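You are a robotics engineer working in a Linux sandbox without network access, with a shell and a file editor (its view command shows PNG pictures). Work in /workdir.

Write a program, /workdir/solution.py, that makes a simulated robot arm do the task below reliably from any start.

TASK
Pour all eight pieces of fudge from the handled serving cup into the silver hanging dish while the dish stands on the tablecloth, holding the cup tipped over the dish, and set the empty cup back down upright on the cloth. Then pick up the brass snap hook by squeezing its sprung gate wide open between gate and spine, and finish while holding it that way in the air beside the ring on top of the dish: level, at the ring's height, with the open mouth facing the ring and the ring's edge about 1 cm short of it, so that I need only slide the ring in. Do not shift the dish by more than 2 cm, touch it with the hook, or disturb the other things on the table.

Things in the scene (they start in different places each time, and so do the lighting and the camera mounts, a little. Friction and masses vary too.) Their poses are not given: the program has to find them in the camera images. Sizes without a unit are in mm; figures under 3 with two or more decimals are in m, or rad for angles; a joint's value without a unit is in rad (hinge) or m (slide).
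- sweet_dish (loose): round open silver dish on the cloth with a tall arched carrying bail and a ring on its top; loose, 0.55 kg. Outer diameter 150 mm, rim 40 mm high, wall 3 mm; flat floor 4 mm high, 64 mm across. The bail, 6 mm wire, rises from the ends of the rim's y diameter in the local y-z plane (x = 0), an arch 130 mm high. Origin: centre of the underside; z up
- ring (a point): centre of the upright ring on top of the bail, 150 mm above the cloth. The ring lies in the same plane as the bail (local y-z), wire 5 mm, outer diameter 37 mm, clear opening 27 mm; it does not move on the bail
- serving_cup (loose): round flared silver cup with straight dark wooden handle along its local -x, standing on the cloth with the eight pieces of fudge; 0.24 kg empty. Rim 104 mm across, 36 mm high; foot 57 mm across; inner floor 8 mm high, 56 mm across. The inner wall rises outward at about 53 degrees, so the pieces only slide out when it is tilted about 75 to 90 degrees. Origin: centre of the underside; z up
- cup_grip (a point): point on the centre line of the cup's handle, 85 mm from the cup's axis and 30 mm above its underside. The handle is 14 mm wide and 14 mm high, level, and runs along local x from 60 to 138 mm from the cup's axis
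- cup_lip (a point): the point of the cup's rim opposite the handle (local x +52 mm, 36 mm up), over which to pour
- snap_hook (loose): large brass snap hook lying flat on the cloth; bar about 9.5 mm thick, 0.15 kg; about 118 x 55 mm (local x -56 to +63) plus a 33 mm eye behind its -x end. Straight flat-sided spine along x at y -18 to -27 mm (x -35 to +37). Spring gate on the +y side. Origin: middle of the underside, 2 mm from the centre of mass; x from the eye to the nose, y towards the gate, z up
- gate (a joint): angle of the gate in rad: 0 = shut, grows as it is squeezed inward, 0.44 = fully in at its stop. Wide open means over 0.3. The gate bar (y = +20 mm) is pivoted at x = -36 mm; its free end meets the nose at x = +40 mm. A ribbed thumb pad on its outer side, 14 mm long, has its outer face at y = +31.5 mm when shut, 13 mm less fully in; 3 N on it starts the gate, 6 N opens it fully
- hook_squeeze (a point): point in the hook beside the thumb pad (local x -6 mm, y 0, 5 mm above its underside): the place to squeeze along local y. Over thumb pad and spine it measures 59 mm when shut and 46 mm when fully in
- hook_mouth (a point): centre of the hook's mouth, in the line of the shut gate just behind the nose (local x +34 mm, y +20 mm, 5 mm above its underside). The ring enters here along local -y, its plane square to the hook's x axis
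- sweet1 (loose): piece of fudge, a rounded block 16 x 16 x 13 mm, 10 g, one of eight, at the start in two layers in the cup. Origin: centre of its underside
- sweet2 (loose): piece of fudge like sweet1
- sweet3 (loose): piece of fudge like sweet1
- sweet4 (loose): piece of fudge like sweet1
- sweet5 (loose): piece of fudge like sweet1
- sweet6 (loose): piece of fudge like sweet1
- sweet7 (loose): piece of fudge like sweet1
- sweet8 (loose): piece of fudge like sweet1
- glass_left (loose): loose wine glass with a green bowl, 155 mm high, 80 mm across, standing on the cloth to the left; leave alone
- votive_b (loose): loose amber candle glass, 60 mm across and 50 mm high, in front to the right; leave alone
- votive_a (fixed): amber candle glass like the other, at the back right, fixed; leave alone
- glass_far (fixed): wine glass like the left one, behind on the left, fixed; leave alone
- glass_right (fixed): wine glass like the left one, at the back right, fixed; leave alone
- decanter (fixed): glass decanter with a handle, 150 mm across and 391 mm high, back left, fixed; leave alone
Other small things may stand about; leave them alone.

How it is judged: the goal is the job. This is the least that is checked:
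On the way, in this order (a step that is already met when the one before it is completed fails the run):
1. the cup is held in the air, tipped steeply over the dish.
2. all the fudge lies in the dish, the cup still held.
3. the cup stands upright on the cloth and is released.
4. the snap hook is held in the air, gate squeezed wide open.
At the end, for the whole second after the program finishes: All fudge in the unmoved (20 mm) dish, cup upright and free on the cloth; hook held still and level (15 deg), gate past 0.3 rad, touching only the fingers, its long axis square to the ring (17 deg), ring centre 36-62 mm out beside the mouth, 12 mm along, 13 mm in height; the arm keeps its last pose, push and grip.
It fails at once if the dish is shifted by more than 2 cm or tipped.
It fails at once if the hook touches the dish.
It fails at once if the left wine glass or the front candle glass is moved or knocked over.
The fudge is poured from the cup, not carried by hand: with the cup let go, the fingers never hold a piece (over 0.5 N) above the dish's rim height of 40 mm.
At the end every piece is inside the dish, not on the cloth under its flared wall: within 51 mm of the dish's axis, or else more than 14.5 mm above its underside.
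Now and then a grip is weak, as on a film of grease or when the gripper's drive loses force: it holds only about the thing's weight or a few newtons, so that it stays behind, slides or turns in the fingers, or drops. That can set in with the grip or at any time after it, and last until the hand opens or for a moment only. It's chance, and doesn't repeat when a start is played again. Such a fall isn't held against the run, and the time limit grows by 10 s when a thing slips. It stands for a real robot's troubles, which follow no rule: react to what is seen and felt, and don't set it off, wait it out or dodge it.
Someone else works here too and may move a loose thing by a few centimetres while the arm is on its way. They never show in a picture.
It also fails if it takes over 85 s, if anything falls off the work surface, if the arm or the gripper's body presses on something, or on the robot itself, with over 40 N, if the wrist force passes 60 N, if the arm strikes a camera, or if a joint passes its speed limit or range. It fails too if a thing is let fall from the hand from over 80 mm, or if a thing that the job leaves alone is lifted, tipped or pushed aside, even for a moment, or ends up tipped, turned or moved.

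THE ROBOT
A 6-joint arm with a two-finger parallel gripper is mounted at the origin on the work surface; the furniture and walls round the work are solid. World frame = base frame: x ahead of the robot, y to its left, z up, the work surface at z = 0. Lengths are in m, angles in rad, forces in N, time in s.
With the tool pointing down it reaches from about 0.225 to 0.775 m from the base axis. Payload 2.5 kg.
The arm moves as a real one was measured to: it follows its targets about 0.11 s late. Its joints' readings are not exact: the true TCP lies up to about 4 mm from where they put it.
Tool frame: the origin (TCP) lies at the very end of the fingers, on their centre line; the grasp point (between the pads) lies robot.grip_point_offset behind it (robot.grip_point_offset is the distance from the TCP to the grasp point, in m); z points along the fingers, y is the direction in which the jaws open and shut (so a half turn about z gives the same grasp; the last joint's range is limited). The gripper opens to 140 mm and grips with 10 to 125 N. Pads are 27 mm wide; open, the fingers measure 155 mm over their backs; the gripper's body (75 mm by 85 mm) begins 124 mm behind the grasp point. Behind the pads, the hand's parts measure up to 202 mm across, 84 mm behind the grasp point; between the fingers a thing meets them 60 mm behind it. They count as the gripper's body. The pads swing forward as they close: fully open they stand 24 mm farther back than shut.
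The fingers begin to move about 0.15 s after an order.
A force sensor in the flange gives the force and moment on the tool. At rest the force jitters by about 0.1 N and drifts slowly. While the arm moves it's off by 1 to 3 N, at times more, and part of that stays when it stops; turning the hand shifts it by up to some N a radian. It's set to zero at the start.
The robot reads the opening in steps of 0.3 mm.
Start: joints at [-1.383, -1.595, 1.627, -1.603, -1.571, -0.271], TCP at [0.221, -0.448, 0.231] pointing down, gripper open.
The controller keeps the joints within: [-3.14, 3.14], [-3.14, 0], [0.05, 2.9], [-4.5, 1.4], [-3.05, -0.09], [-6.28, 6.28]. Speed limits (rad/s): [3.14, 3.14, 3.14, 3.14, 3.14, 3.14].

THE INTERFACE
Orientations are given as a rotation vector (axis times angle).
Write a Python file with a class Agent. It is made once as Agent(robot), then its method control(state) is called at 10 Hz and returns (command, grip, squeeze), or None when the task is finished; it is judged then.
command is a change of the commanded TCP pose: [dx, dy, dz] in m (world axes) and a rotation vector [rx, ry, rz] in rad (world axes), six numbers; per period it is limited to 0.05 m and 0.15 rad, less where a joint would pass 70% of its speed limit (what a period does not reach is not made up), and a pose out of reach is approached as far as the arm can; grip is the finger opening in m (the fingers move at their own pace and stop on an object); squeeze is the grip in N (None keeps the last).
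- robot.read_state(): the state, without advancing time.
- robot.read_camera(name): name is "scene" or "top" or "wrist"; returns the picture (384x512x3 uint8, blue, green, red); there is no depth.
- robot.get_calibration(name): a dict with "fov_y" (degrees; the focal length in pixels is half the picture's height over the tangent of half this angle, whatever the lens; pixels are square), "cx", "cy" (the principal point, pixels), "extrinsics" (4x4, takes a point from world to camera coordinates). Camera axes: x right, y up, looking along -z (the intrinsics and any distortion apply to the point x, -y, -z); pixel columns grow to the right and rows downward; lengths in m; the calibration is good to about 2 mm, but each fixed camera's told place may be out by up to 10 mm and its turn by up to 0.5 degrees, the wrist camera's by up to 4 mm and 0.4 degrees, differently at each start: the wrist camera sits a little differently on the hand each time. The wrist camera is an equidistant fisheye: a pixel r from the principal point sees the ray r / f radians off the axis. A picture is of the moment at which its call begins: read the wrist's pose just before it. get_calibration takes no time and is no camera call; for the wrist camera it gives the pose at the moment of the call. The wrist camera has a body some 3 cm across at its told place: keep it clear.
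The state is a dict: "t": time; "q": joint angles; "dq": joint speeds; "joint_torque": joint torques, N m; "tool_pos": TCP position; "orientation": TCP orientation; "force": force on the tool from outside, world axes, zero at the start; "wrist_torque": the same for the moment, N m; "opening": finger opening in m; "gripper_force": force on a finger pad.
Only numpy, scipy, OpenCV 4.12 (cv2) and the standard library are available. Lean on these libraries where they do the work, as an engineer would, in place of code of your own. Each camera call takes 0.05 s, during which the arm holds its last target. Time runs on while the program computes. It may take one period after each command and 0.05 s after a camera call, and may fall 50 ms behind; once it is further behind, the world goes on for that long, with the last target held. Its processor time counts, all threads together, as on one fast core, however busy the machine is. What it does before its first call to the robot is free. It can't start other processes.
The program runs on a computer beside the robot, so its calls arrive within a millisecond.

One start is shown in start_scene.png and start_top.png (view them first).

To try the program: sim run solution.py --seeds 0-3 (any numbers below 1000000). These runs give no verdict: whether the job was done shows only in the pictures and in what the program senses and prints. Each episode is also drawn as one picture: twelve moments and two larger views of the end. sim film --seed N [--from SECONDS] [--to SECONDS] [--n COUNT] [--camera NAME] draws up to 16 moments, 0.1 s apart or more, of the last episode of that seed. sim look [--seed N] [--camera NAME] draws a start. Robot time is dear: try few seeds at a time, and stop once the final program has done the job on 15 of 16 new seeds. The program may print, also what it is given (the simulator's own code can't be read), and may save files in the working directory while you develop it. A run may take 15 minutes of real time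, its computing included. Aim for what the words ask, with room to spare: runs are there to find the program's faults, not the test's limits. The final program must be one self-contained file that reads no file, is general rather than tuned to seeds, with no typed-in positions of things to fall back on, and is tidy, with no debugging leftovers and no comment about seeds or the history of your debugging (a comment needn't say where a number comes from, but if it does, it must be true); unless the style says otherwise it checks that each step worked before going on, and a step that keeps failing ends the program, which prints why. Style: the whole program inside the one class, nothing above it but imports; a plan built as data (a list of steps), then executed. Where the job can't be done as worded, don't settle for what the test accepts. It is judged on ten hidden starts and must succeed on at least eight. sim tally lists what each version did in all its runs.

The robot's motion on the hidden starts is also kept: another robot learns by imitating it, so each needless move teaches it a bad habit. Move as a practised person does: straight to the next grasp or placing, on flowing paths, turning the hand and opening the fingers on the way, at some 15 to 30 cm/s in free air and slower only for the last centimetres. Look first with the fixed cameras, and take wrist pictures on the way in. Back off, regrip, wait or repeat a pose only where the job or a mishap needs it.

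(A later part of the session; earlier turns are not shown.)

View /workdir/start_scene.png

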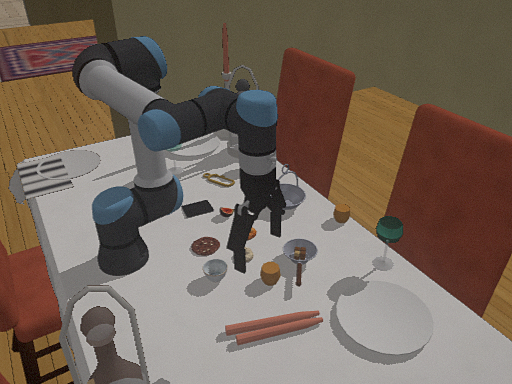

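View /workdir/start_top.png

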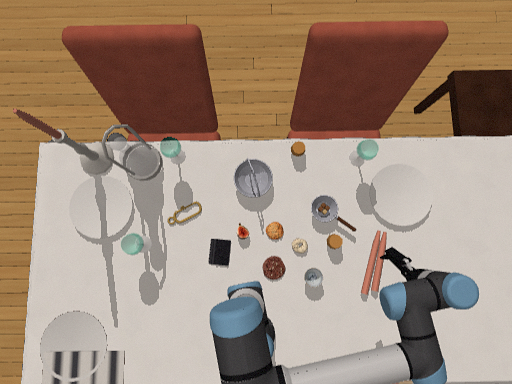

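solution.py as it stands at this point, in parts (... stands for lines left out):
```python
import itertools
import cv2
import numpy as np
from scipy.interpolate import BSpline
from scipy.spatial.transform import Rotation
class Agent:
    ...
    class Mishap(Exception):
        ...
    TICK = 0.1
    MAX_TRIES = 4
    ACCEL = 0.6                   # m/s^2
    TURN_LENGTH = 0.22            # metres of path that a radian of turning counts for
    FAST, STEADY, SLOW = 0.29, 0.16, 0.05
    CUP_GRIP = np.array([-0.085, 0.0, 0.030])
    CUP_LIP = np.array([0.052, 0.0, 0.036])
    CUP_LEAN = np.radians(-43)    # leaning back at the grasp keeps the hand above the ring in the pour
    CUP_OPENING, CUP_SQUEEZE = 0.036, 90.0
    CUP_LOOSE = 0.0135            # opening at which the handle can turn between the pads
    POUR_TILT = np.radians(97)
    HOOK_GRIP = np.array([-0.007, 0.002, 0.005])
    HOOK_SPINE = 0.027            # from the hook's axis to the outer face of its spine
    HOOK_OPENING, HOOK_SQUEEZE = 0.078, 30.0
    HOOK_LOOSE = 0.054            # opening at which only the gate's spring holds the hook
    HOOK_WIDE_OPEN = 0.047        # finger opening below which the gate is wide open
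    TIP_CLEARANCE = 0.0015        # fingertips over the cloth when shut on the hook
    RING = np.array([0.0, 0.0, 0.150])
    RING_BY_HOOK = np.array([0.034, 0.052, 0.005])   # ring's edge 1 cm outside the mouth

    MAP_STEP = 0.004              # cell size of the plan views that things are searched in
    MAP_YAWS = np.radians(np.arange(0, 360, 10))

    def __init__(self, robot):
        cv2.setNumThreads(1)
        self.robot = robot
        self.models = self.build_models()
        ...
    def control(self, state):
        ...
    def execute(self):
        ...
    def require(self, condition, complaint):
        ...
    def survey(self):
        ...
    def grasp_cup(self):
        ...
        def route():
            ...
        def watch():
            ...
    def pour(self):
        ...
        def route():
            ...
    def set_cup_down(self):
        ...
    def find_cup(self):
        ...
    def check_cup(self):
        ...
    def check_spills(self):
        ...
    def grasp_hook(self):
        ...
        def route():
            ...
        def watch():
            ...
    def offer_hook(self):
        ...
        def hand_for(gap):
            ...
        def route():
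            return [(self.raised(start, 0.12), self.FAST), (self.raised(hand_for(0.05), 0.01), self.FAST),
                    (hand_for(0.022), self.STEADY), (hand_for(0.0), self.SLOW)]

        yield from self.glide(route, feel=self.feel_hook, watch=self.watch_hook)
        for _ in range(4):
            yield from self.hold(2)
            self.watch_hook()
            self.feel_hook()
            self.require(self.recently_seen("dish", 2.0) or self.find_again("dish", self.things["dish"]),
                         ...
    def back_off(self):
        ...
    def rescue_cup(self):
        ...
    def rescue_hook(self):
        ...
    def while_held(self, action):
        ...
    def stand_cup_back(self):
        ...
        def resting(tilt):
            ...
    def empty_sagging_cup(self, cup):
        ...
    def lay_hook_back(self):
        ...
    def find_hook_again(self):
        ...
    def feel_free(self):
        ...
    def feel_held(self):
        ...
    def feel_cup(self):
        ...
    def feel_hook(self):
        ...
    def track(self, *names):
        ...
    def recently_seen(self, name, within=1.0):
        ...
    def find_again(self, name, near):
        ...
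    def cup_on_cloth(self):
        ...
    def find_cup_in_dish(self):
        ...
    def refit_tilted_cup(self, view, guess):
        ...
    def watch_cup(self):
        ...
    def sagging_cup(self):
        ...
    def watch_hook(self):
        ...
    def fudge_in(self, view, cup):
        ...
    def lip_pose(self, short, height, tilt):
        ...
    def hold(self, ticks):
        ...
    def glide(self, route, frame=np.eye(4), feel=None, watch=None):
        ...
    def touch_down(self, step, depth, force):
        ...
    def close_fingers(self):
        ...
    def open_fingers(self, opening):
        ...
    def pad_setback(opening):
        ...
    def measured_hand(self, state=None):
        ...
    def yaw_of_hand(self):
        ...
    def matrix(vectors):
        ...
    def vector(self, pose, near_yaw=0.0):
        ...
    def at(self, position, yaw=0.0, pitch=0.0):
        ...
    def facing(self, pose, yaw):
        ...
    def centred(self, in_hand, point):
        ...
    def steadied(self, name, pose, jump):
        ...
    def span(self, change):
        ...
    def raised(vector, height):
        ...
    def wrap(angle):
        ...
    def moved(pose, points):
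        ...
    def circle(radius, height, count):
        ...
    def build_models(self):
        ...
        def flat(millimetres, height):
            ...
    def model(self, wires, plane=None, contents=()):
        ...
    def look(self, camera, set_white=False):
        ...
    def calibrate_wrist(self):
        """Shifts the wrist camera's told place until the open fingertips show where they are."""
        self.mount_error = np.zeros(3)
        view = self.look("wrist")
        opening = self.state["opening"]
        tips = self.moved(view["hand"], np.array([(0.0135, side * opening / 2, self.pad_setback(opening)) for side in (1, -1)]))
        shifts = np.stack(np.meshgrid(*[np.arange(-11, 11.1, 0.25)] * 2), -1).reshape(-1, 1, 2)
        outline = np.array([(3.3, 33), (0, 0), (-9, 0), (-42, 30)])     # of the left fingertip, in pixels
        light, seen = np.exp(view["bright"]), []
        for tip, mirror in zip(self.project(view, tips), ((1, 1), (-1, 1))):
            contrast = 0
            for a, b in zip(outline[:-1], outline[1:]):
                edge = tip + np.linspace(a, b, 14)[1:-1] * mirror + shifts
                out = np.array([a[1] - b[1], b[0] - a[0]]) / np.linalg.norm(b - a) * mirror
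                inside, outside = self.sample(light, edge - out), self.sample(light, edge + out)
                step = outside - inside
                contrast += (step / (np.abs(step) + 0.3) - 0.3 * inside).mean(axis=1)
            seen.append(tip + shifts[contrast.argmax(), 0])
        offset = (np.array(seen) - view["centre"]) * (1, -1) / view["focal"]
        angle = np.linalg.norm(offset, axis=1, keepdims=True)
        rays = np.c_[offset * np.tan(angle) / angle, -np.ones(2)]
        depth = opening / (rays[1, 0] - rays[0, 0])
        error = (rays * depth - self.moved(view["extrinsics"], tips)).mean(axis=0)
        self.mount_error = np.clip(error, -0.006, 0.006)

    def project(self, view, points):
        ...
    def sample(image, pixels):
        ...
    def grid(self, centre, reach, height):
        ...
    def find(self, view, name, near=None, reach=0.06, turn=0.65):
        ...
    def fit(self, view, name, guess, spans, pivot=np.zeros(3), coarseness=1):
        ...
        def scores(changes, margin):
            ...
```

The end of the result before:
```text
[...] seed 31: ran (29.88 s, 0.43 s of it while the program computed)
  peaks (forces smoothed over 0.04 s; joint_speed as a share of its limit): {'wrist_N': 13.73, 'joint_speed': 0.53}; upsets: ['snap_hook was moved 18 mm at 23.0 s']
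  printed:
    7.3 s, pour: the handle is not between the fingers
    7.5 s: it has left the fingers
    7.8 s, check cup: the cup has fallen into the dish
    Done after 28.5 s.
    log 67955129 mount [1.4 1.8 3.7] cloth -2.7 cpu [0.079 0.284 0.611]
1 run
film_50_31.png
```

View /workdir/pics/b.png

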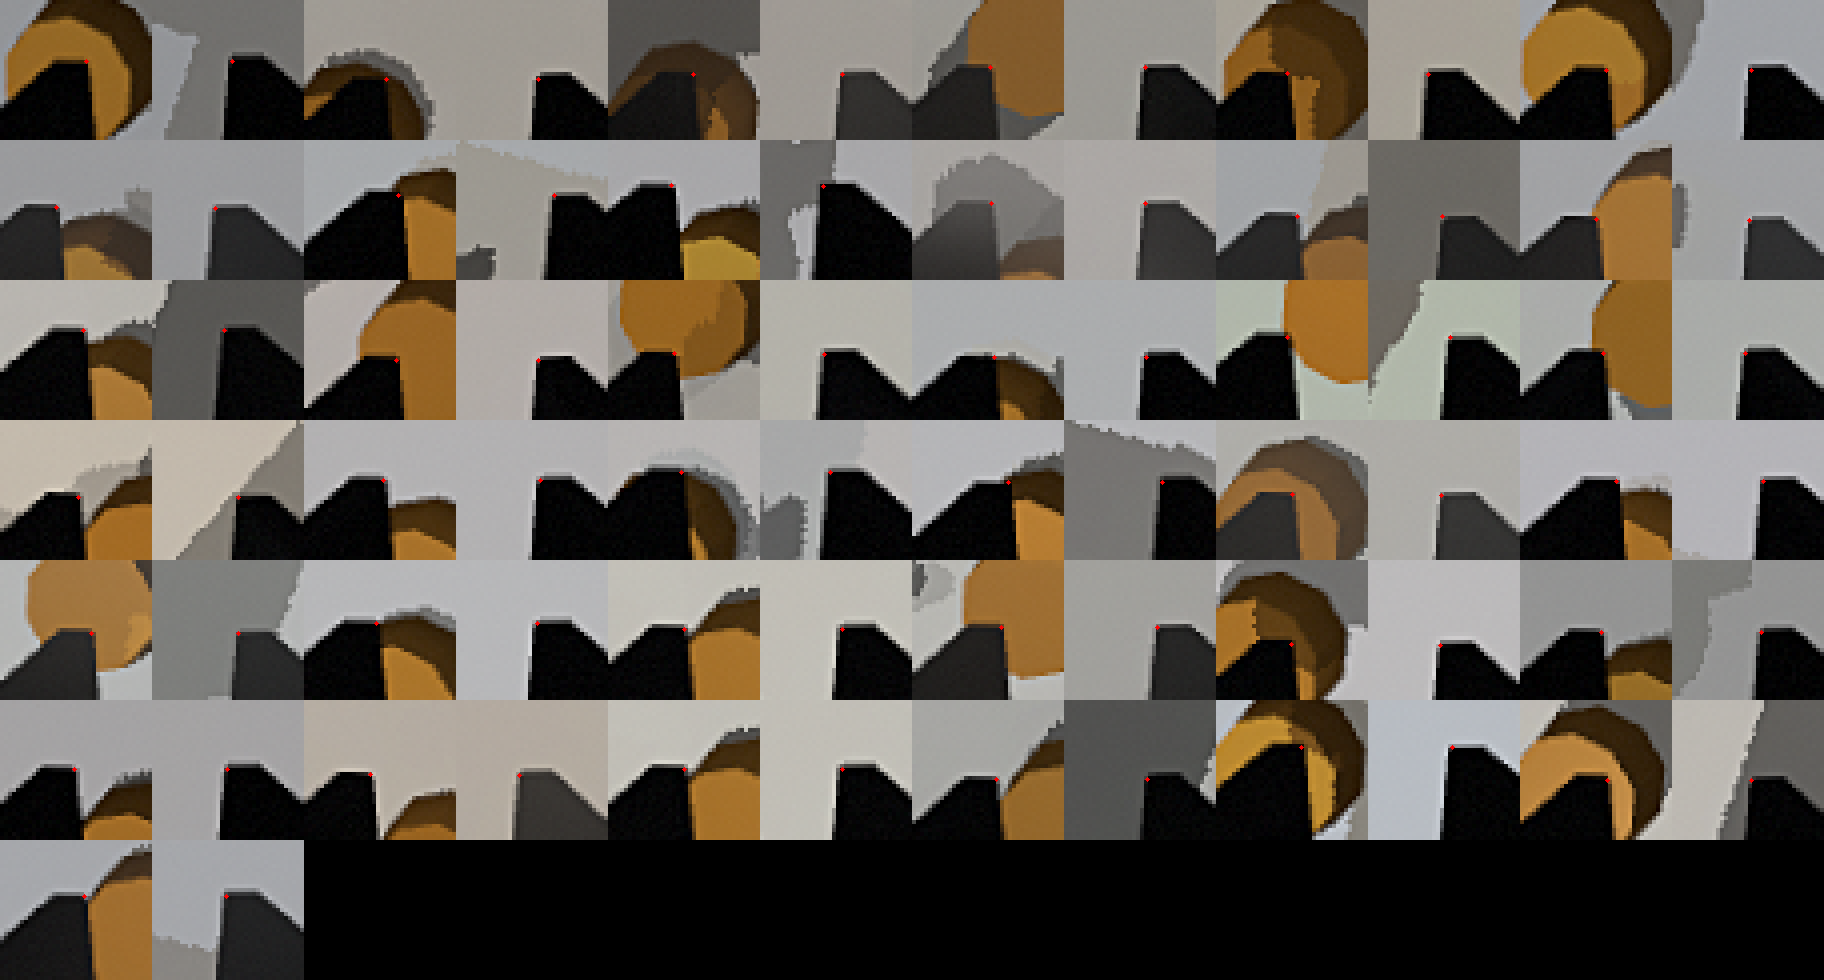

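```bash
cd /workdir; python3 - <<'E'
s=open('solution.py').read()
def rep(a,b):
    global s
    assert a in s,a
    s=s.replace(a,b)
rep("seen.append(tip + shifts[contrast.argmax(), 0])","# Favouring a dark inside draws the outline about half a pixel into the finger.\n            seen.append(tip + shifts[contrast.argmax(), 0] + 0.4 * np.array([mirror[0], -1]))")
rep('recently_seen("dish", 2.0)','recently_seen("dish", 3.0)')
open('solution.py','w').write(s)
E
python3 ver.py 67955129 63971012 72237156; sed -n '468,$p' solution.py; awk 'length>120{print FNR": "length}' solution.py; python3 -m pyflakes solution.py
```

View /workdir/pics/a.png

```text
67955129 ring in hook [34.  52.1  4.5] hook roll/pitch [-0.  -0.3] yaw 0.0 open 44.4 dish moved [1.2 9.7] final glides 0
63971012 ring in hook [33.9 51.7  0.8] hook roll/pitch [-0.  -2.2] yaw 0.3 open 44.4 dish moved [ 5.1 -4.9] final glides 1
72237156 ring in hook [36.  52.2  3.7] hook roll/pitch [-0.  -0.6] yaw -0.4 open 44.4 dish moved [ 2.  -4.4] final glides 0
            yield self.hand

    def glide(self, route, frame=np.eye(4), feel=None, watch=None):
        """Moves `frame` (given in the hand) along a spline steered by route() -> [(vector, speed)].

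        The route is asked for anew each period, so it follows what watch() sees on the way;
        feel() is called every period, watch() every third.
        """
        to_hand = np.linalg.inv(frame)
        start = self.vector(self.hand @ frame, route()[0][0][3])
        knots = np.linspace(0, 1, 240)
        here, progress, speed, offset = start, 0.0, 0.0, np.zeros(6)
        for tick in itertools.count():
            if feel:
                feel()
            if watch and tick % 3 == 2:
                watch()
            legs = route()
            points = np.array([np.r_[start, legs[0][1]]] + [np.r_[point, cap] for point, cap in legs])
            degree = min(2, len(legs))
            spline = BSpline(np.r_[[0] * degree, np.linspace(0, 1, len(points) - degree + 1), [1] * degree],
                             points, degree)
            path = spline(knots)
            length = np.r_[0, np.cumsum(self.span(np.diff(path[:, :6], axis=0)) + 1e-9)]
            done = np.interp(progress, knots, length)
            offset = here - spline(progress)[:6]
            left, astray = length[-1] - done, self.span(offset)
            if left < 1e-5 and astray < 0.001:
                return
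            ahead = length >= done - 1e-9
            brake = np.sqrt(path[ahead, 6] ** 2 + self.ACCEL * (length[ahead] - done + 1e-9)).min()
            speed = min(speed + self.ACCEL * self.TICK, brake, np.sqrt(self.ACCEL * max(left, 0)))
            step = np.clip(left - 2.5 * max(astray - 0.002, 0), 0, speed * self.TICK)
            progress = np.interp(done + step, length, knots)
            mend = min(0.5 * astray + 0.001, 0.012)
            here = spline(progress)[:6] + offset * max(0.0, 1 - mend / (astray + 1e-9))
            yield self.matrix(here) @ to_hand

    def touch_down(self, step, depth, force):
        """Sinks until the table pushes back; returns the hand's height at the touch."""
        yield self.hand
        free = self.state["force"][2]
        for _ in range(round(depth / step)):
            yield self.at((0, 0, -step)) @ self.hand
            if self.state["force"][2] - free > force:
                return self.state["tool_pos"][2]
        return None

    def close_fingers(self):
        self.grip = 0.0
        yield from self.hold(3)
        for _ in range(15):
            before = self.state["opening"]
            yield self.hand
            if abs(self.state["opening"] - before) < 0.0005:
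                return

    def open_fingers(self, opening):
        self.grip = opening
        for _ in range(10):
            yield self.hand
            if self.state["opening"] > opening - 0.008:
                return

    @staticmethod
    def pad_setback(opening):
        """How far the fingertips stand behind the TCP: they swing on 100 mm links."""
        return 0.1 * (np.cos(0.049) - np.sqrt(1 - (opening / 0.2 - 0.049) ** 2))

    # ------------------------------------------------------------------ poses

    def measured_hand(self, state=None):
        state = state or self.state
        pose = self.at(state["tool_pos"])
        pose[:3, :3] = Rotation.from_rotvec(state["orientation"]).as_matrix() * (1, -1, -1)
        return pose

    def yaw_of_hand(self):
        return self.vector(self.hand)[3]

    @staticmethod
    def matrix(vectors):
        vectors = np.asarray(vectors, float)
        pose = np.zeros(vectors.shape[:-1] + (4, 4))
        pose[..., :3, :3] = Rotation.from_euler("ZXY", vectors[..., 3:]).as_matrix()
        pose[..., :3, 3], pose[..., 3, 3] = vectors[..., :3], 1
        return pose

    def vector(self, pose, near_yaw=0.0):
        yaw, roll, pitch = Rotation.from_matrix(pose[:3, :3]).as_euler("ZXY")
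        return np.r_[pose[:3, 3], near_yaw + self.wrap(yaw - near_yaw), roll, pitch]

    def at(self, position, yaw=0.0, pitch=0.0):
        return self.matrix(np.r_[position, yaw, 0.0, pitch])

    def facing(self, pose, yaw):
        """The pose or its half turn about z, whichever heads nearer to `yaw`."""
        return pose if np.cos(self.vector(pose)[3] - yaw) > 0 else pose @ self.at((0, 0, 0), yaw=np.pi)

    def centred(self, in_hand, point):
        """The in-hand pose once the jaws have squared the thing up about `point`."""
        pose = self.vector(in_hand @ self.at(point))
        pose[[1, 3, 4]] = 0
        return self.matrix(pose) @ self.at(-point)

    def steadied(self, name, pose, jump):
        """The median of the latest readings of a pose; a jump starts them afresh."""
        readings = self.readings.setdefault(name, [])
        reading = self.vector(pose, readings[-1][3] if readings else 0.0)
        if readings and self.span((reading - np.median(readings, axis=0)) * (1, 1, 1, 0.3, 1, 1)) > jump:
            readings.clear()
        readings[:] = readings[-6:] + [reading]
        return self.matrix(np.median(readings, axis=0))

    def span(self, change):
        return np.hypot(np.linalg.norm(change[..., :3], axis=-1),
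                        self.TURN_LENGTH * np.linalg.norm(change[..., 3:], axis=-1))

    @staticmethod
    def raised(vector, height):
        return vector + (0, 0, height, 0, 0, 0)

    @staticmethod
    def wrap(angle):
        return (angle + np.pi) % (2 * np.pi) - np.pi

    @staticmethod
    def moved(pose, points):
        return points @ np.swapaxes(pose[..., :3, :3], -1, -2) + pose[..., None, :3, 3]

    # ------------------------------------------------------------------ shapes

    @staticmethod
    def circle(radius, height, count):
        angle = np.linspace(0, 2 * np.pi, count + 1)
        return np.c_[radius * np.cos(angle), radius * np.sin(angle), np.full(count + 1, height)]

    def build_models(self):
        """Each thing as wires (centre line, radius, kind): "warm" wires are brass or wood,
        "grey" ones show as edges in brightness; a radius of 0 is a single edge."""
        def flat(millimetres, height):
            return np.c_[np.array(millimetres) / 1000, np.full(len(millimetres), height)]

        body = [(flat([(40, 21), (50, 18.5), (56, 11), (58.5, 0), (56, -12), (49, -20), (37, -22.5), (-35, -22.5),
                       (-44, -19), (-49.5, -11), (-51.5, 0), (-49.5, 11), (-44, 18), (-36, 20)], 0.005), 0.0046, "warm"),
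                (self.circle(0.012, 0.005, 10) - (0.068, 0, 0), 0.0037, "warm")]
        gate = [(flat([(-32, 20), (-15, 20)], 0.005), 0.0036, "warm"), (flat([(2, 20), (38, 20)], 0.005), 0.0036, "warm"),
                (flat([(-7, 23), (-7, 31.5)], 0.005), 0.0065, "warm")]
        handle = [(flat([(-62, 0), (-140, 0)], 0.030), 0.007, "warm"), (flat([(-104, -5), (-104, 5)], 0.030), 0.042, "ends")]
        bowl = [(self.circle(0.0522, 0.036, 36), 0.0, "grey")]
        arch = np.linspace(0, np.pi, 21)
        bail = np.c_[0 * arch, 0.074 * np.sign(np.cos(arch)) * np.abs(np.cos(arch)) ** 0.95, 0.040 + 0.089 * np.sin(arch)]
        dish = [(self.circle(0.0748, 0.040, 40), 0.0027, "grey"), (self.circle(0.059, 0.023, 36), 0.0, "grey"),
                (bail, 0.003, "grey"), (self.circle(0.016, 0.0, 10)[:, [2, 0, 1]] + self.RING, 0.0025, "grey")]
        open_gate = [(flat([(2, 2), (32, -12)], 0.005), 0.0036, "warm")]
        return {"cup": self.model(handle + bowl, 0.030, [(self.circle(0.008, 0.030, 8), 0.008, "warm")]), "dish": self.model(dish, 0.040),
                "hook": self.model(body + gate, 0.005), "open hook": self.model(body + open_gate)}

    def model(self, wires, plane=None, contents=()):
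        """Samples the wires' outlines, and draws plan-view templates of those near the height `plane`."""
        rows = []
        for line, radius, kind in wires:
            for a, b in zip(line[:-1], line[1:]):
                length = np.linalg.norm(b - a)
                count = max(1, round(length / (0.0025 if kind == "ends" else 0.007 if kind == "warm" else 0.01)))
                for share, side in itertools.product((np.arange(count) + 0.5) / count, (1, -1) if radius else (1,)):
                    rows.append(np.r_[a + share * (b - a), side * (b - a) / length, radius, kind != "grey"])
        rows = np.array(rows)
        model = dict(centre=rows[:, :3], along=rows[:, 3:6], radius=rows[:, 6:7], warm=rows[:, 7] > 0, plane=plane)
        if plane is None:
            return model
        wires = [wire for wire in (*wires, *contents) if wire[2] != "ends" and np.abs(wire[0][:, 2] - plane).max() < 0.01]
        half = round(np.linalg.norm(rows[:, :2], axis=1).max() / self.MAP_STEP) + 4
        model["round"] = len(wires) == 1
        model["templates"] = []
        for yaw in self.MAP_YAWS[:1] if model["round"] else self.MAP_YAWS:
            layers = {}
            for line, radius, kind in wires:
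                layer = layers.setdefault(kind, np.zeros((8 * half + 4,) * 2, np.float32))
                cells = self.moved(self.at((0, 0, 0), yaw), line)[:, :2] / self.MAP_STEP * 4 + 4 * half + 1.5
                cells = [cells.round().astype(np.int32)]
                cv2.polylines(layer, cells, False, 1.0, max(6, round(8 * radius / self.MAP_STEP)))
                if kind == "grey":
                    layers["filled"] = cv2.fillPoly(np.zeros_like(layer), cells, 1.0)
            model["templates"].append({kind: cv2.resize(layer, None, fx=0.25, fy=0.25, interpolation=cv2.INTER_AREA)
                                       for kind, layer in layers.items()})
        model["half"] = half
        return model

    # ------------------------------------------------------------------ vision

    def look(self, camera, set_white=False):
        """Takes a picture and makes of it a map of warm colour and one of log brightness."""
        hand = self.measured_hand(self.robot.read_state())
        calibration = self.robot.get_calibration(camera)
        picture = self.robot.read_camera(camera)
        view = dict(hand=hand, fisheye=camera == "wrist", extrinsics=np.array(calibration["extrinsics"], float),
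                    focal=picture.shape[0] / 2 / np.tan(np.radians(calibration["fov_y"]) / 2),
                    centre=np.array([calibration["cx"], calibration["cy"]]))
        if view["fisheye"]:
            view["extrinsics"][:3, 3] += self.mount_error
        picture = cv2.GaussianBlur(picture.astype(np.float32), (0, 0), 0.8 if view["fisheye"] else 0.5)
        if set_white:
            cloth = self.sample(picture, self.project(view, self.grid(np.array([0.4, 0.0]), 0.25, 0.0)))
            self.white = np.median(cloth.reshape(-1, 3), axis=0)
        blue, green, red = (layer / level for layer, level in zip(cv2.split(picture), self.white))
        total = blue + green + red
        view["warm"] = np.clip(((red - blue) / (total + 0.2) - 0.03) / 0.07, 0, 1)
        view["bright"] = np.log(total + 0.1)
        view["free"] = cv2.erode((red > 0.12).astype(np.float32), np.ones((5, 5), np.uint8))
        self.last_view = view
        return view

    def calibrate_wrist(self):
        """Shifts the wrist camera's told place until the open fingertips show where they are."""
        self.mount_error = np.zeros(3)
        view = self.look("wrist")
        opening = self.state["opening"]
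        tips = self.moved(view["hand"], np.array([(0.0135, side * opening / 2, self.pad_setback(opening)) for side in (1, -1)]))
        shifts = np.stack(np.meshgrid(*[np.arange(-11, 11.1, 0.25)] * 2), -1).reshape(-1, 1, 2)
        outline = np.array([(3.3, 33), (0, 0), (-9, 0), (-42, 30)])     # of the left fingertip, in pixels
        light, seen = np.exp(view["bright"]), []
        for tip, mirror in zip(self.project(view, tips), ((1, 1), (-1, 1))):
            contrast = 0
            for a, b in zip(outline[:-1], outline[1:]):
                edge = tip + np.linspace(a, b, 14)[1:-1] * mirror + shifts
                out = np.array([a[1] - b[1], b[0] - a[0]]) / np.linalg.norm(b - a) * mirror
                inside, outside = self.sample(light, edge - out), self.sample(light, edge + out)
                step = outside - inside
                contrast += (step / (np.abs(step) + 0.3) - 0.3 * inside).mean(axis=1)
            # Favouring a dark inside draws the outline about half a pixel into the finger.
            seen.append(tip + shifts[contrast.argmax(), 0] + 0.4 * np.array([mirror[0], -1]))
        offset = (np.array(seen) - view["centre"]) * (1, -1) / view["focal"]
        angle = np.linalg.norm(offset, axis=1, keepdims=True)
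        rays = np.c_[offset * np.tan(angle) / angle, -np.ones(2)]
        depth = opening / (rays[1, 0] - rays[0, 0])
        error = (rays * depth - self.moved(view["extrinsics"], tips)).mean(axis=0)
        self.mount_error = np.clip(error, -0.006, 0.006)

    def project(self, view, points):
        extrinsics = view["extrinsics"].astype(np.float32)
        local = points.reshape(-1, 3).astype(np.float32) @ extrinsics[:3, :3].T + extrinsics[:3, 3]
        x, y, depth = local[:, 0], -local[:, 1], -local[:, 2]
        radius = np.sqrt(x * x + y * y + 1e-12)
        scale = np.float32(view["focal"]) * (np.arctan2(radius, depth) / radius if view["fisheye"] else 1 / depth)
        return (np.stack([x * scale, y * scale], -1) + view["centre"].astype(np.float32)).reshape(points.shape[:-1] + (2,))

    @staticmethod
    def sample(image, pixels):
        return cv2.remap(image, pixels.astype(np.float32), None, cv2.INTER_LINEAR, borderMode=cv2.BORDER_CONSTANT)

    def grid(self, centre, reach, height):
        """World points of a square plan view: columns along x, rows along y."""
        cells = round(reach / self.MAP_STEP)
        x, y = np.meshgrid(*(middle + self.MAP_STEP * np.arange(-cells, cells + 1) for middle in centre))
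        return np.stack([x, y, np.full_like(x, height)], -1)

    def find(self, view, name, near=None, reach=0.06, turn=0.65):
        """Looks for a thing standing on the cloth, near a pose or anywhere in reach, and notes its pose."""
        model = self.models[name]
        half = model["half"]
        if near is None:
            points = self.grid(np.array([0.4, 0.0]), 0.65, model["plane"])[:, 70:-35]
        else:
            points = self.grid(near[:2, 3], reach + half * self.MAP_STEP, model["plane"])
            near_yaw = self.vector(near)[3]
            middle = self.project(view, points[len(points) // 2, len(points) // 2])
            if turn < np.pi and not (40 < middle[0] < 470 and 45 < middle[1] < 300):
                return False
        pixels = self.project(view, points)
        bright = self.sample(view["bright"], pixels)
        edges = np.hypot(cv2.Sobel(bright, cv2.CV_32F, 1, 0), cv2.Sobel(bright, cv2.CV_32F, 0, 1))
        warm = self.sample(view["warm"], pixels)
        silver = self.sample(view["free"], pixels) * (1 - warm)
        maps = {"warm": warm, "grey": np.tanh(edges) * silver,
                "filled": np.clip((np.percentile(bright, 70) - bright) / 0.2, 0, 1).astype(np.float32) * silver}
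        dither = 0.3 * (np.indices(warm.shape).sum(axis=0) % 2).astype(np.float32)   # blank areas must not correlate
        maps = {kind: layer + dither for kind, layer in maps.items()}
        turns = [index for index in range(len(model["templates"])) if near is None or model["round"]
                 or abs(self.wrap(self.MAP_YAWS[index] - near_yaw)) <= turn]
        matches = np.array([np.prod([np.maximum(cv2.matchTemplate(maps[kind], template, cv2.TM_CCOEFF_NORMED), 0)
                                     for kind, template in model["templates"][index].items()], axis=0) for index in turns])
        centres = points[half:-half, half:-half, :2]
        matches[:, np.linalg.norm(centres, axis=-1) > 0.75] = -1
        fits = []
        for _ in range(3 if near is None or turn == np.pi else 1):
            best, row, column = np.unravel_index(matches.argmax(), matches.shape)
            match = max(matches[best, row, column], 0)
            matches[:, max(row - 4, 0):row + 5, max(column - 4, 0):column + 5] = -1
            yaw, yaw_span = self.MAP_YAWS[turns[best]], 0.1
            if model["round"]:
                yaw, yaw_span = (0.0, np.pi / 2) if near is None else (near_yaw, 0.3)
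            guess = self.at(np.r_[centres[row, column], 0.0], yaw)
            fits.append((*self.fit(view, name, guess, (0.006, 0.006, 0, yaw_span, 0, 0)), match))
        pose, score, _ = max(fits, key=lambda found: found[1] * found[2] ** 0.3)
        if score < 0.46:
            return False
        if view["fisheye"]:
            self.seen_at[name] = self.state["t"]
            pose = self.steadied(name, pose, 0.012) if model["round"] else pose
        self.things[name] = pose
        return True

    def fit(self, view, name, guess, spans, pivot=np.zeros(3), coarseness=1):
        """Moves a model within `spans` of a guess until its outline lies on the picture's edges.

        Returns the pose and the share of the outline that the picture bears out.
        """
        model = self.models[name]
        base = guess @ self.at(pivot)
        centre = model["centre"] - pivot
        sight = centre - np.linalg.inv(view["extrinsics"] @ base)[:3, 3]
        pixel = np.linalg.norm(sight, axis=1, keepdims=True) / view["focal"]
        outward = np.cross(model["along"], sight)
        outward /= np.linalg.norm(outward, axis=1, keepdims=True)
        warm = model["warm"]

        def scores(changes, margin):
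            inner = centre + outward * np.where(model["radius"] > 0, np.maximum(model["radius"] - margin, 0), -margin)
            outer = centre + outward * (model["radius"] + margin)
            poses = (base @ self.matrix(changes)).astype(np.float32)
            inner, outer = (self.project(view, self.moved(poses, probes.astype(np.float32))) for probes in (inner, outer))
            shares = []
            if warm.any():
                step = self.sample(view["warm"], inner[:, warm]) - self.sample(view["warm"], outer[:, warm])
                shares.append(np.maximum((1.5 * step / (np.abs(step) + 0.5)).mean(axis=1), 0))
            if not warm.all():
                inner, outer = inner[:, ~warm], outer[:, ~warm]
                step = np.abs(self.sample(view["bright"], inner) - self.sample(view["bright"], outer))
                free = self.sample(view["free"], inner) * self.sample(view["free"], outer)
                shares.append((free * step / (step + 0.12)).mean(axis=1))
            return np.prod(shares, axis=0) ** (1 / len(shares))

        spans = np.array(spans, float)
        counts = (spans / (0.002, 0.002, 0.002, 0.05, 0.05, 0.03) / coarseness + 1e-6).astype(int)
        steps = spans / np.maximum(counts, 1)
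        changes = np.array(list(itertools.product(*(np.arange(-count, count + 1) for count in counts)))) * steps
        best = changes[scores(changes, np.maximum(1.2 * pixel, 0.002 * coarseness)).argmax()]
        around = np.array(list(itertools.product(*((0, -1, 1) if span else (0,) for span in spans)))) * steps
        for size in (0.5, 0.5, 0.25, 0.25, 0.12, 0.12):
            result = scores(best + size * around, 1.2 * pixel)
            best = best + size * around[result.argmax()]
        return base @ self.matrix(best) @ self.at(-pivot), result.max()
612: 121
614: 122
616: 125
619: 122
623: 138
639: 122
686: 128
713: 123
749: 123
789: 122
```

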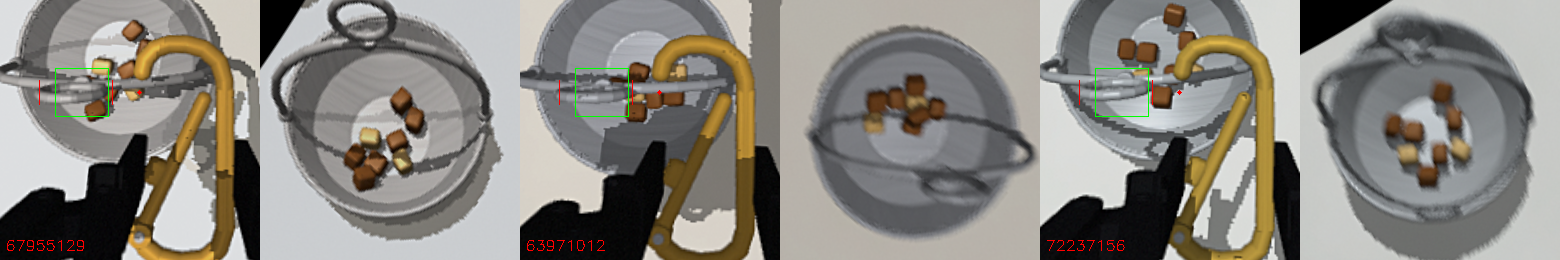

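```bash
cd /workdir; python3 - <<'E'
s=open('solution.py').read()
def rep(a,b):
    global s
    assert a in s,a
    s=s.replace(a,b)
def block(a,b,new):
    global s
    i=s.index(a);j=s.index(b,i);s=s[:i]+new+s[j:]
block('''        """The median of the latest''','''        return self.matrix(np.median''','''        """The median of the latest readings of a pose; two readings running that jump start it afresh."""
        readings = self.readings.setdefault(name, [])
        readings[:] = readings[-6:] + [self.vector(pose, readings[-1][3] if readings else 0.0)]
        latest = (readings[-2:] - np.median(readings, axis=0)) * (1, 1, 1, 0.3, 1, 1)
        if (self.span(latest) > jump).all() and self.span(latest[0] - latest[-1]) < jump:
            del readings[:-2]
''')
block('''        body = [(flat(''','''    def model(self''','''        spine = [(40, 21), (50, 18.5), (56, 11), (58.5, 0), (56, -12), (49, -20), (37, -22.5),
                 (-35, -22.5), (-44, -19), (-49.5, -11), (-51.5, 0), (-49.5, 11), (-44, 18), (-36, 20)]
        body = [(flat(spine, 0.005), 0.0046, "warm"), (self.circle(0.012, 0.005, 10) - (0.068, 0, 0), 0.0037, "warm")]
        shut_gate = [(flat([(-32, 20), (-15, 20)], 0.005), 0.0036, "warm"),
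                     (flat([(2, 20), (38, 20)], 0.005), 0.0036, "warm"),
                     (flat([(-7, 23), (-7, 31.5)], 0.005), 0.0065, "warm")]
        open_gate = [(flat([(2, 2), (32, -12)], 0.005), 0.0036, "warm")]
        cup = [(flat([(-62, 0), (-140, 0)], 0.030), 0.007, "warm"),
               (flat([(-104, -5), (-104, 5)], 0.030), 0.042, "ends"),
               (self.circle(0.0522, 0.036, 36), 0.0, "grey")]
        fudge = [(self.circle(0.008, 0.030, 8), 0.008, "warm")]
        arch = np.linspace(0, np.pi, 21)
        across = np.sign(np.cos(arch)) * np.abs(np.cos(arch)) ** 0.95
        dish = [(self.circle(0.0748, 0.040, 40), 0.0027, "grey"), (self.circle(0.059, 0.023, 36), 0.0, "grey"),
                (np.c_[0 * arch, 0.074 * across, 0.040 + 0.089 * np.sin(arch)], 0.003, "grey"),
                (self.circle(0.016, 0.0, 10)[:, [2, 0, 1]] + self.RING, 0.0025, "grey")]
        return {"cup": self.model(cup, 0.030, fudge), "dish": self.model(dish, 0.040),
                "hook": self.model(body + shut_gate, 0.005), "open hook": self.model(body + open_gate)}

''')
rep('''"warm" wires are brass or wood,
        "grey" ones show as edges in brightness; a radius of 0 is a single edge."""''','''"warm" wires are brass or wood, "ends" marks
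        the two ends of one, "grey" wires show as edges in brightness; a radius of 0 is a single edge."""''')
rep('''wires = [wire for wire in (*wires, *contents) if wire[2] != "ends" and''','''wires = [wire for wire in (*wires, *contents)
                 if wire[2] != "ends" and''')
rep('''        tips = self.moved(view["hand"], np.array([(0.0135, side * opening / 2, self.pad_setback(opening)) for side in (1, -1)]))''','''        corners = [(0.0135, side * opening / 2, self.pad_setback(opening)) for side in (1, -1)]
        tips = self.moved(view["hand"], np.array(corners))''')
rep('''        return (np.stack([x * scale, y * scale], -1) + view["centre"].astype(np.float32)).reshape(''','''        pixels = np.stack([x * scale, y * scale], -1) + view["centre"].astype(np.float32)
        return pixels.reshape(''')
rep('''.items()], axis=0) for index in turns])''','''.items()], axis=0)
                            for index in turns])''')
rep('''            inner, outer = (self.project(view, self.moved(poses, probes.astype(np.float32))) for probes in (inner, outer))''','''            inner, outer = (self.project(view, self.moved(poses, probes.astype(np.float32)))
                            for probes in (inner, outer))''')
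rep('''self.grid(np.array([0.4, 0.0]), 0.25, 0.0)''','''self.grid(self.WORK_CENTRE, 0.25, 0.0)''')
rep('''            points = self.grid(np.array([0.4, 0.0]), 0.65, model["plane"])[:, 70:-35]''','''            points = self.grid(self.WORK_CENTRE, 0.65, model["plane"])[:, 70:-35]   # wider than it is deep''')
rep('''    MAP_STEP =''','''    WORK_CENTRE = (0.4, 0.0)      # middle of the area in front of the arm that is searched
    MAP_STEP =''')
rep('''else (near_yaw, 0.3)''','''else (near_yaw, 0.3 if name in self.seen_at else 0.6)''')
open('solution.py','w').write(s)
E
awk 'length>120{print FNR": "length}' solution.py; sim run solution.py --seeds 200-207
```

```text
seed 200: ran (23.24 s, 0.54 s of it while the program computed)
  peaks (forces smoothed over 0.04 s; joint_speed as a share of its limit): {'wrist_N': 13.92, 'joint_speed': 0.58}
  printed:
    Done after 21.9 s.
seed 201: ran (23.31 s, 0.41 s of it while the program computed)
  peaks (forces smoothed over 0.04 s; joint_speed as a share of its limit): {'wrist_N': 13.85, 'joint_speed': 0.55}
  printed:
    Done after 22.0 s.
seed 202: ran (23.71 s, 0.51 s of it while the program computed)
  peaks (forces smoothed over 0.04 s; joint_speed as a share of its limit): {'wrist_N': 12.73, 'joint_speed': 0.57}
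  printed:
    Done after 22.4 s.
seed 203: ran (23.27 s, 0.32 s of it while the program computed)
  peaks (forces smoothed over 0.04 s; joint_speed as a share of its limit): {'wrist_N': 11.08, 'joint_speed': 0.61}; upsets: ['snap_hook was moved 23 mm at 16.7 s']
  printed:
    Done after 21.9 s.
seed 204: ran (24.14 s, 0.59 s of it while the program computed)
  peaks (forces smoothed over 0.04 s; joint_speed as a share of its limit): {'wrist_N': 10.98, 'joint_speed': 0.61}
  printed:
    Done after 22.8 s.
seed 205: ran (22.94 s, 0.39 s of it while the program computed)
  peaks (forces smoothed over 0.04 s; joint_speed as a share of its limit): {'wrist_N': 11.42, 'joint_speed': 0.57}; upsets: ['snap_hook was moved 21 mm at 16.3 s']
  printed:
    Done after 21.6 s.
seed 206: ran (23.8 s, 0.4 s of it while the program computed)
  peaks (forces smoothed over 0.04 s; joint_speed as a share of its limit): {'wrist_N': 11.92, 'joint_speed': 0.51}; upsets: ['snap_hook was moved 22 mm at 17.2 s']
  printed:
    Done after 22.4 s.
seed 207: ran (23.31 s, 0.26 s of it while the program computed)
  peaks (forces smoothed over 0.04 s; joint_speed as a share of its limit): {'wrist_N': 11.55, 'joint_speed': 0.55}; upsets: ['snap_hook was moved 16 mm at 16.0 s']
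  printed:
    Done after 22.0 s.
seed 200 drawn, picture: /workdir/pics/film_58_200.png
seed 201 drawn, picture: /workdir/pics/film_58_201.png
seed 202 drawn, picture: /workdir/pics/film_58_202.png
seed 203 drawn, picture: /workdir/pics/film_58_203.png
seed 204 drawn, picture: /workdir/pics/film_58_204.png
seed 205 drawn, picture: /workdir/pics/film_58_205.png
seed 206 drawn, picture: /workdir/pics/film_58_206.png
seed 207 drawn, picture: /workdir/pics/film_58_207.png
8 run
```

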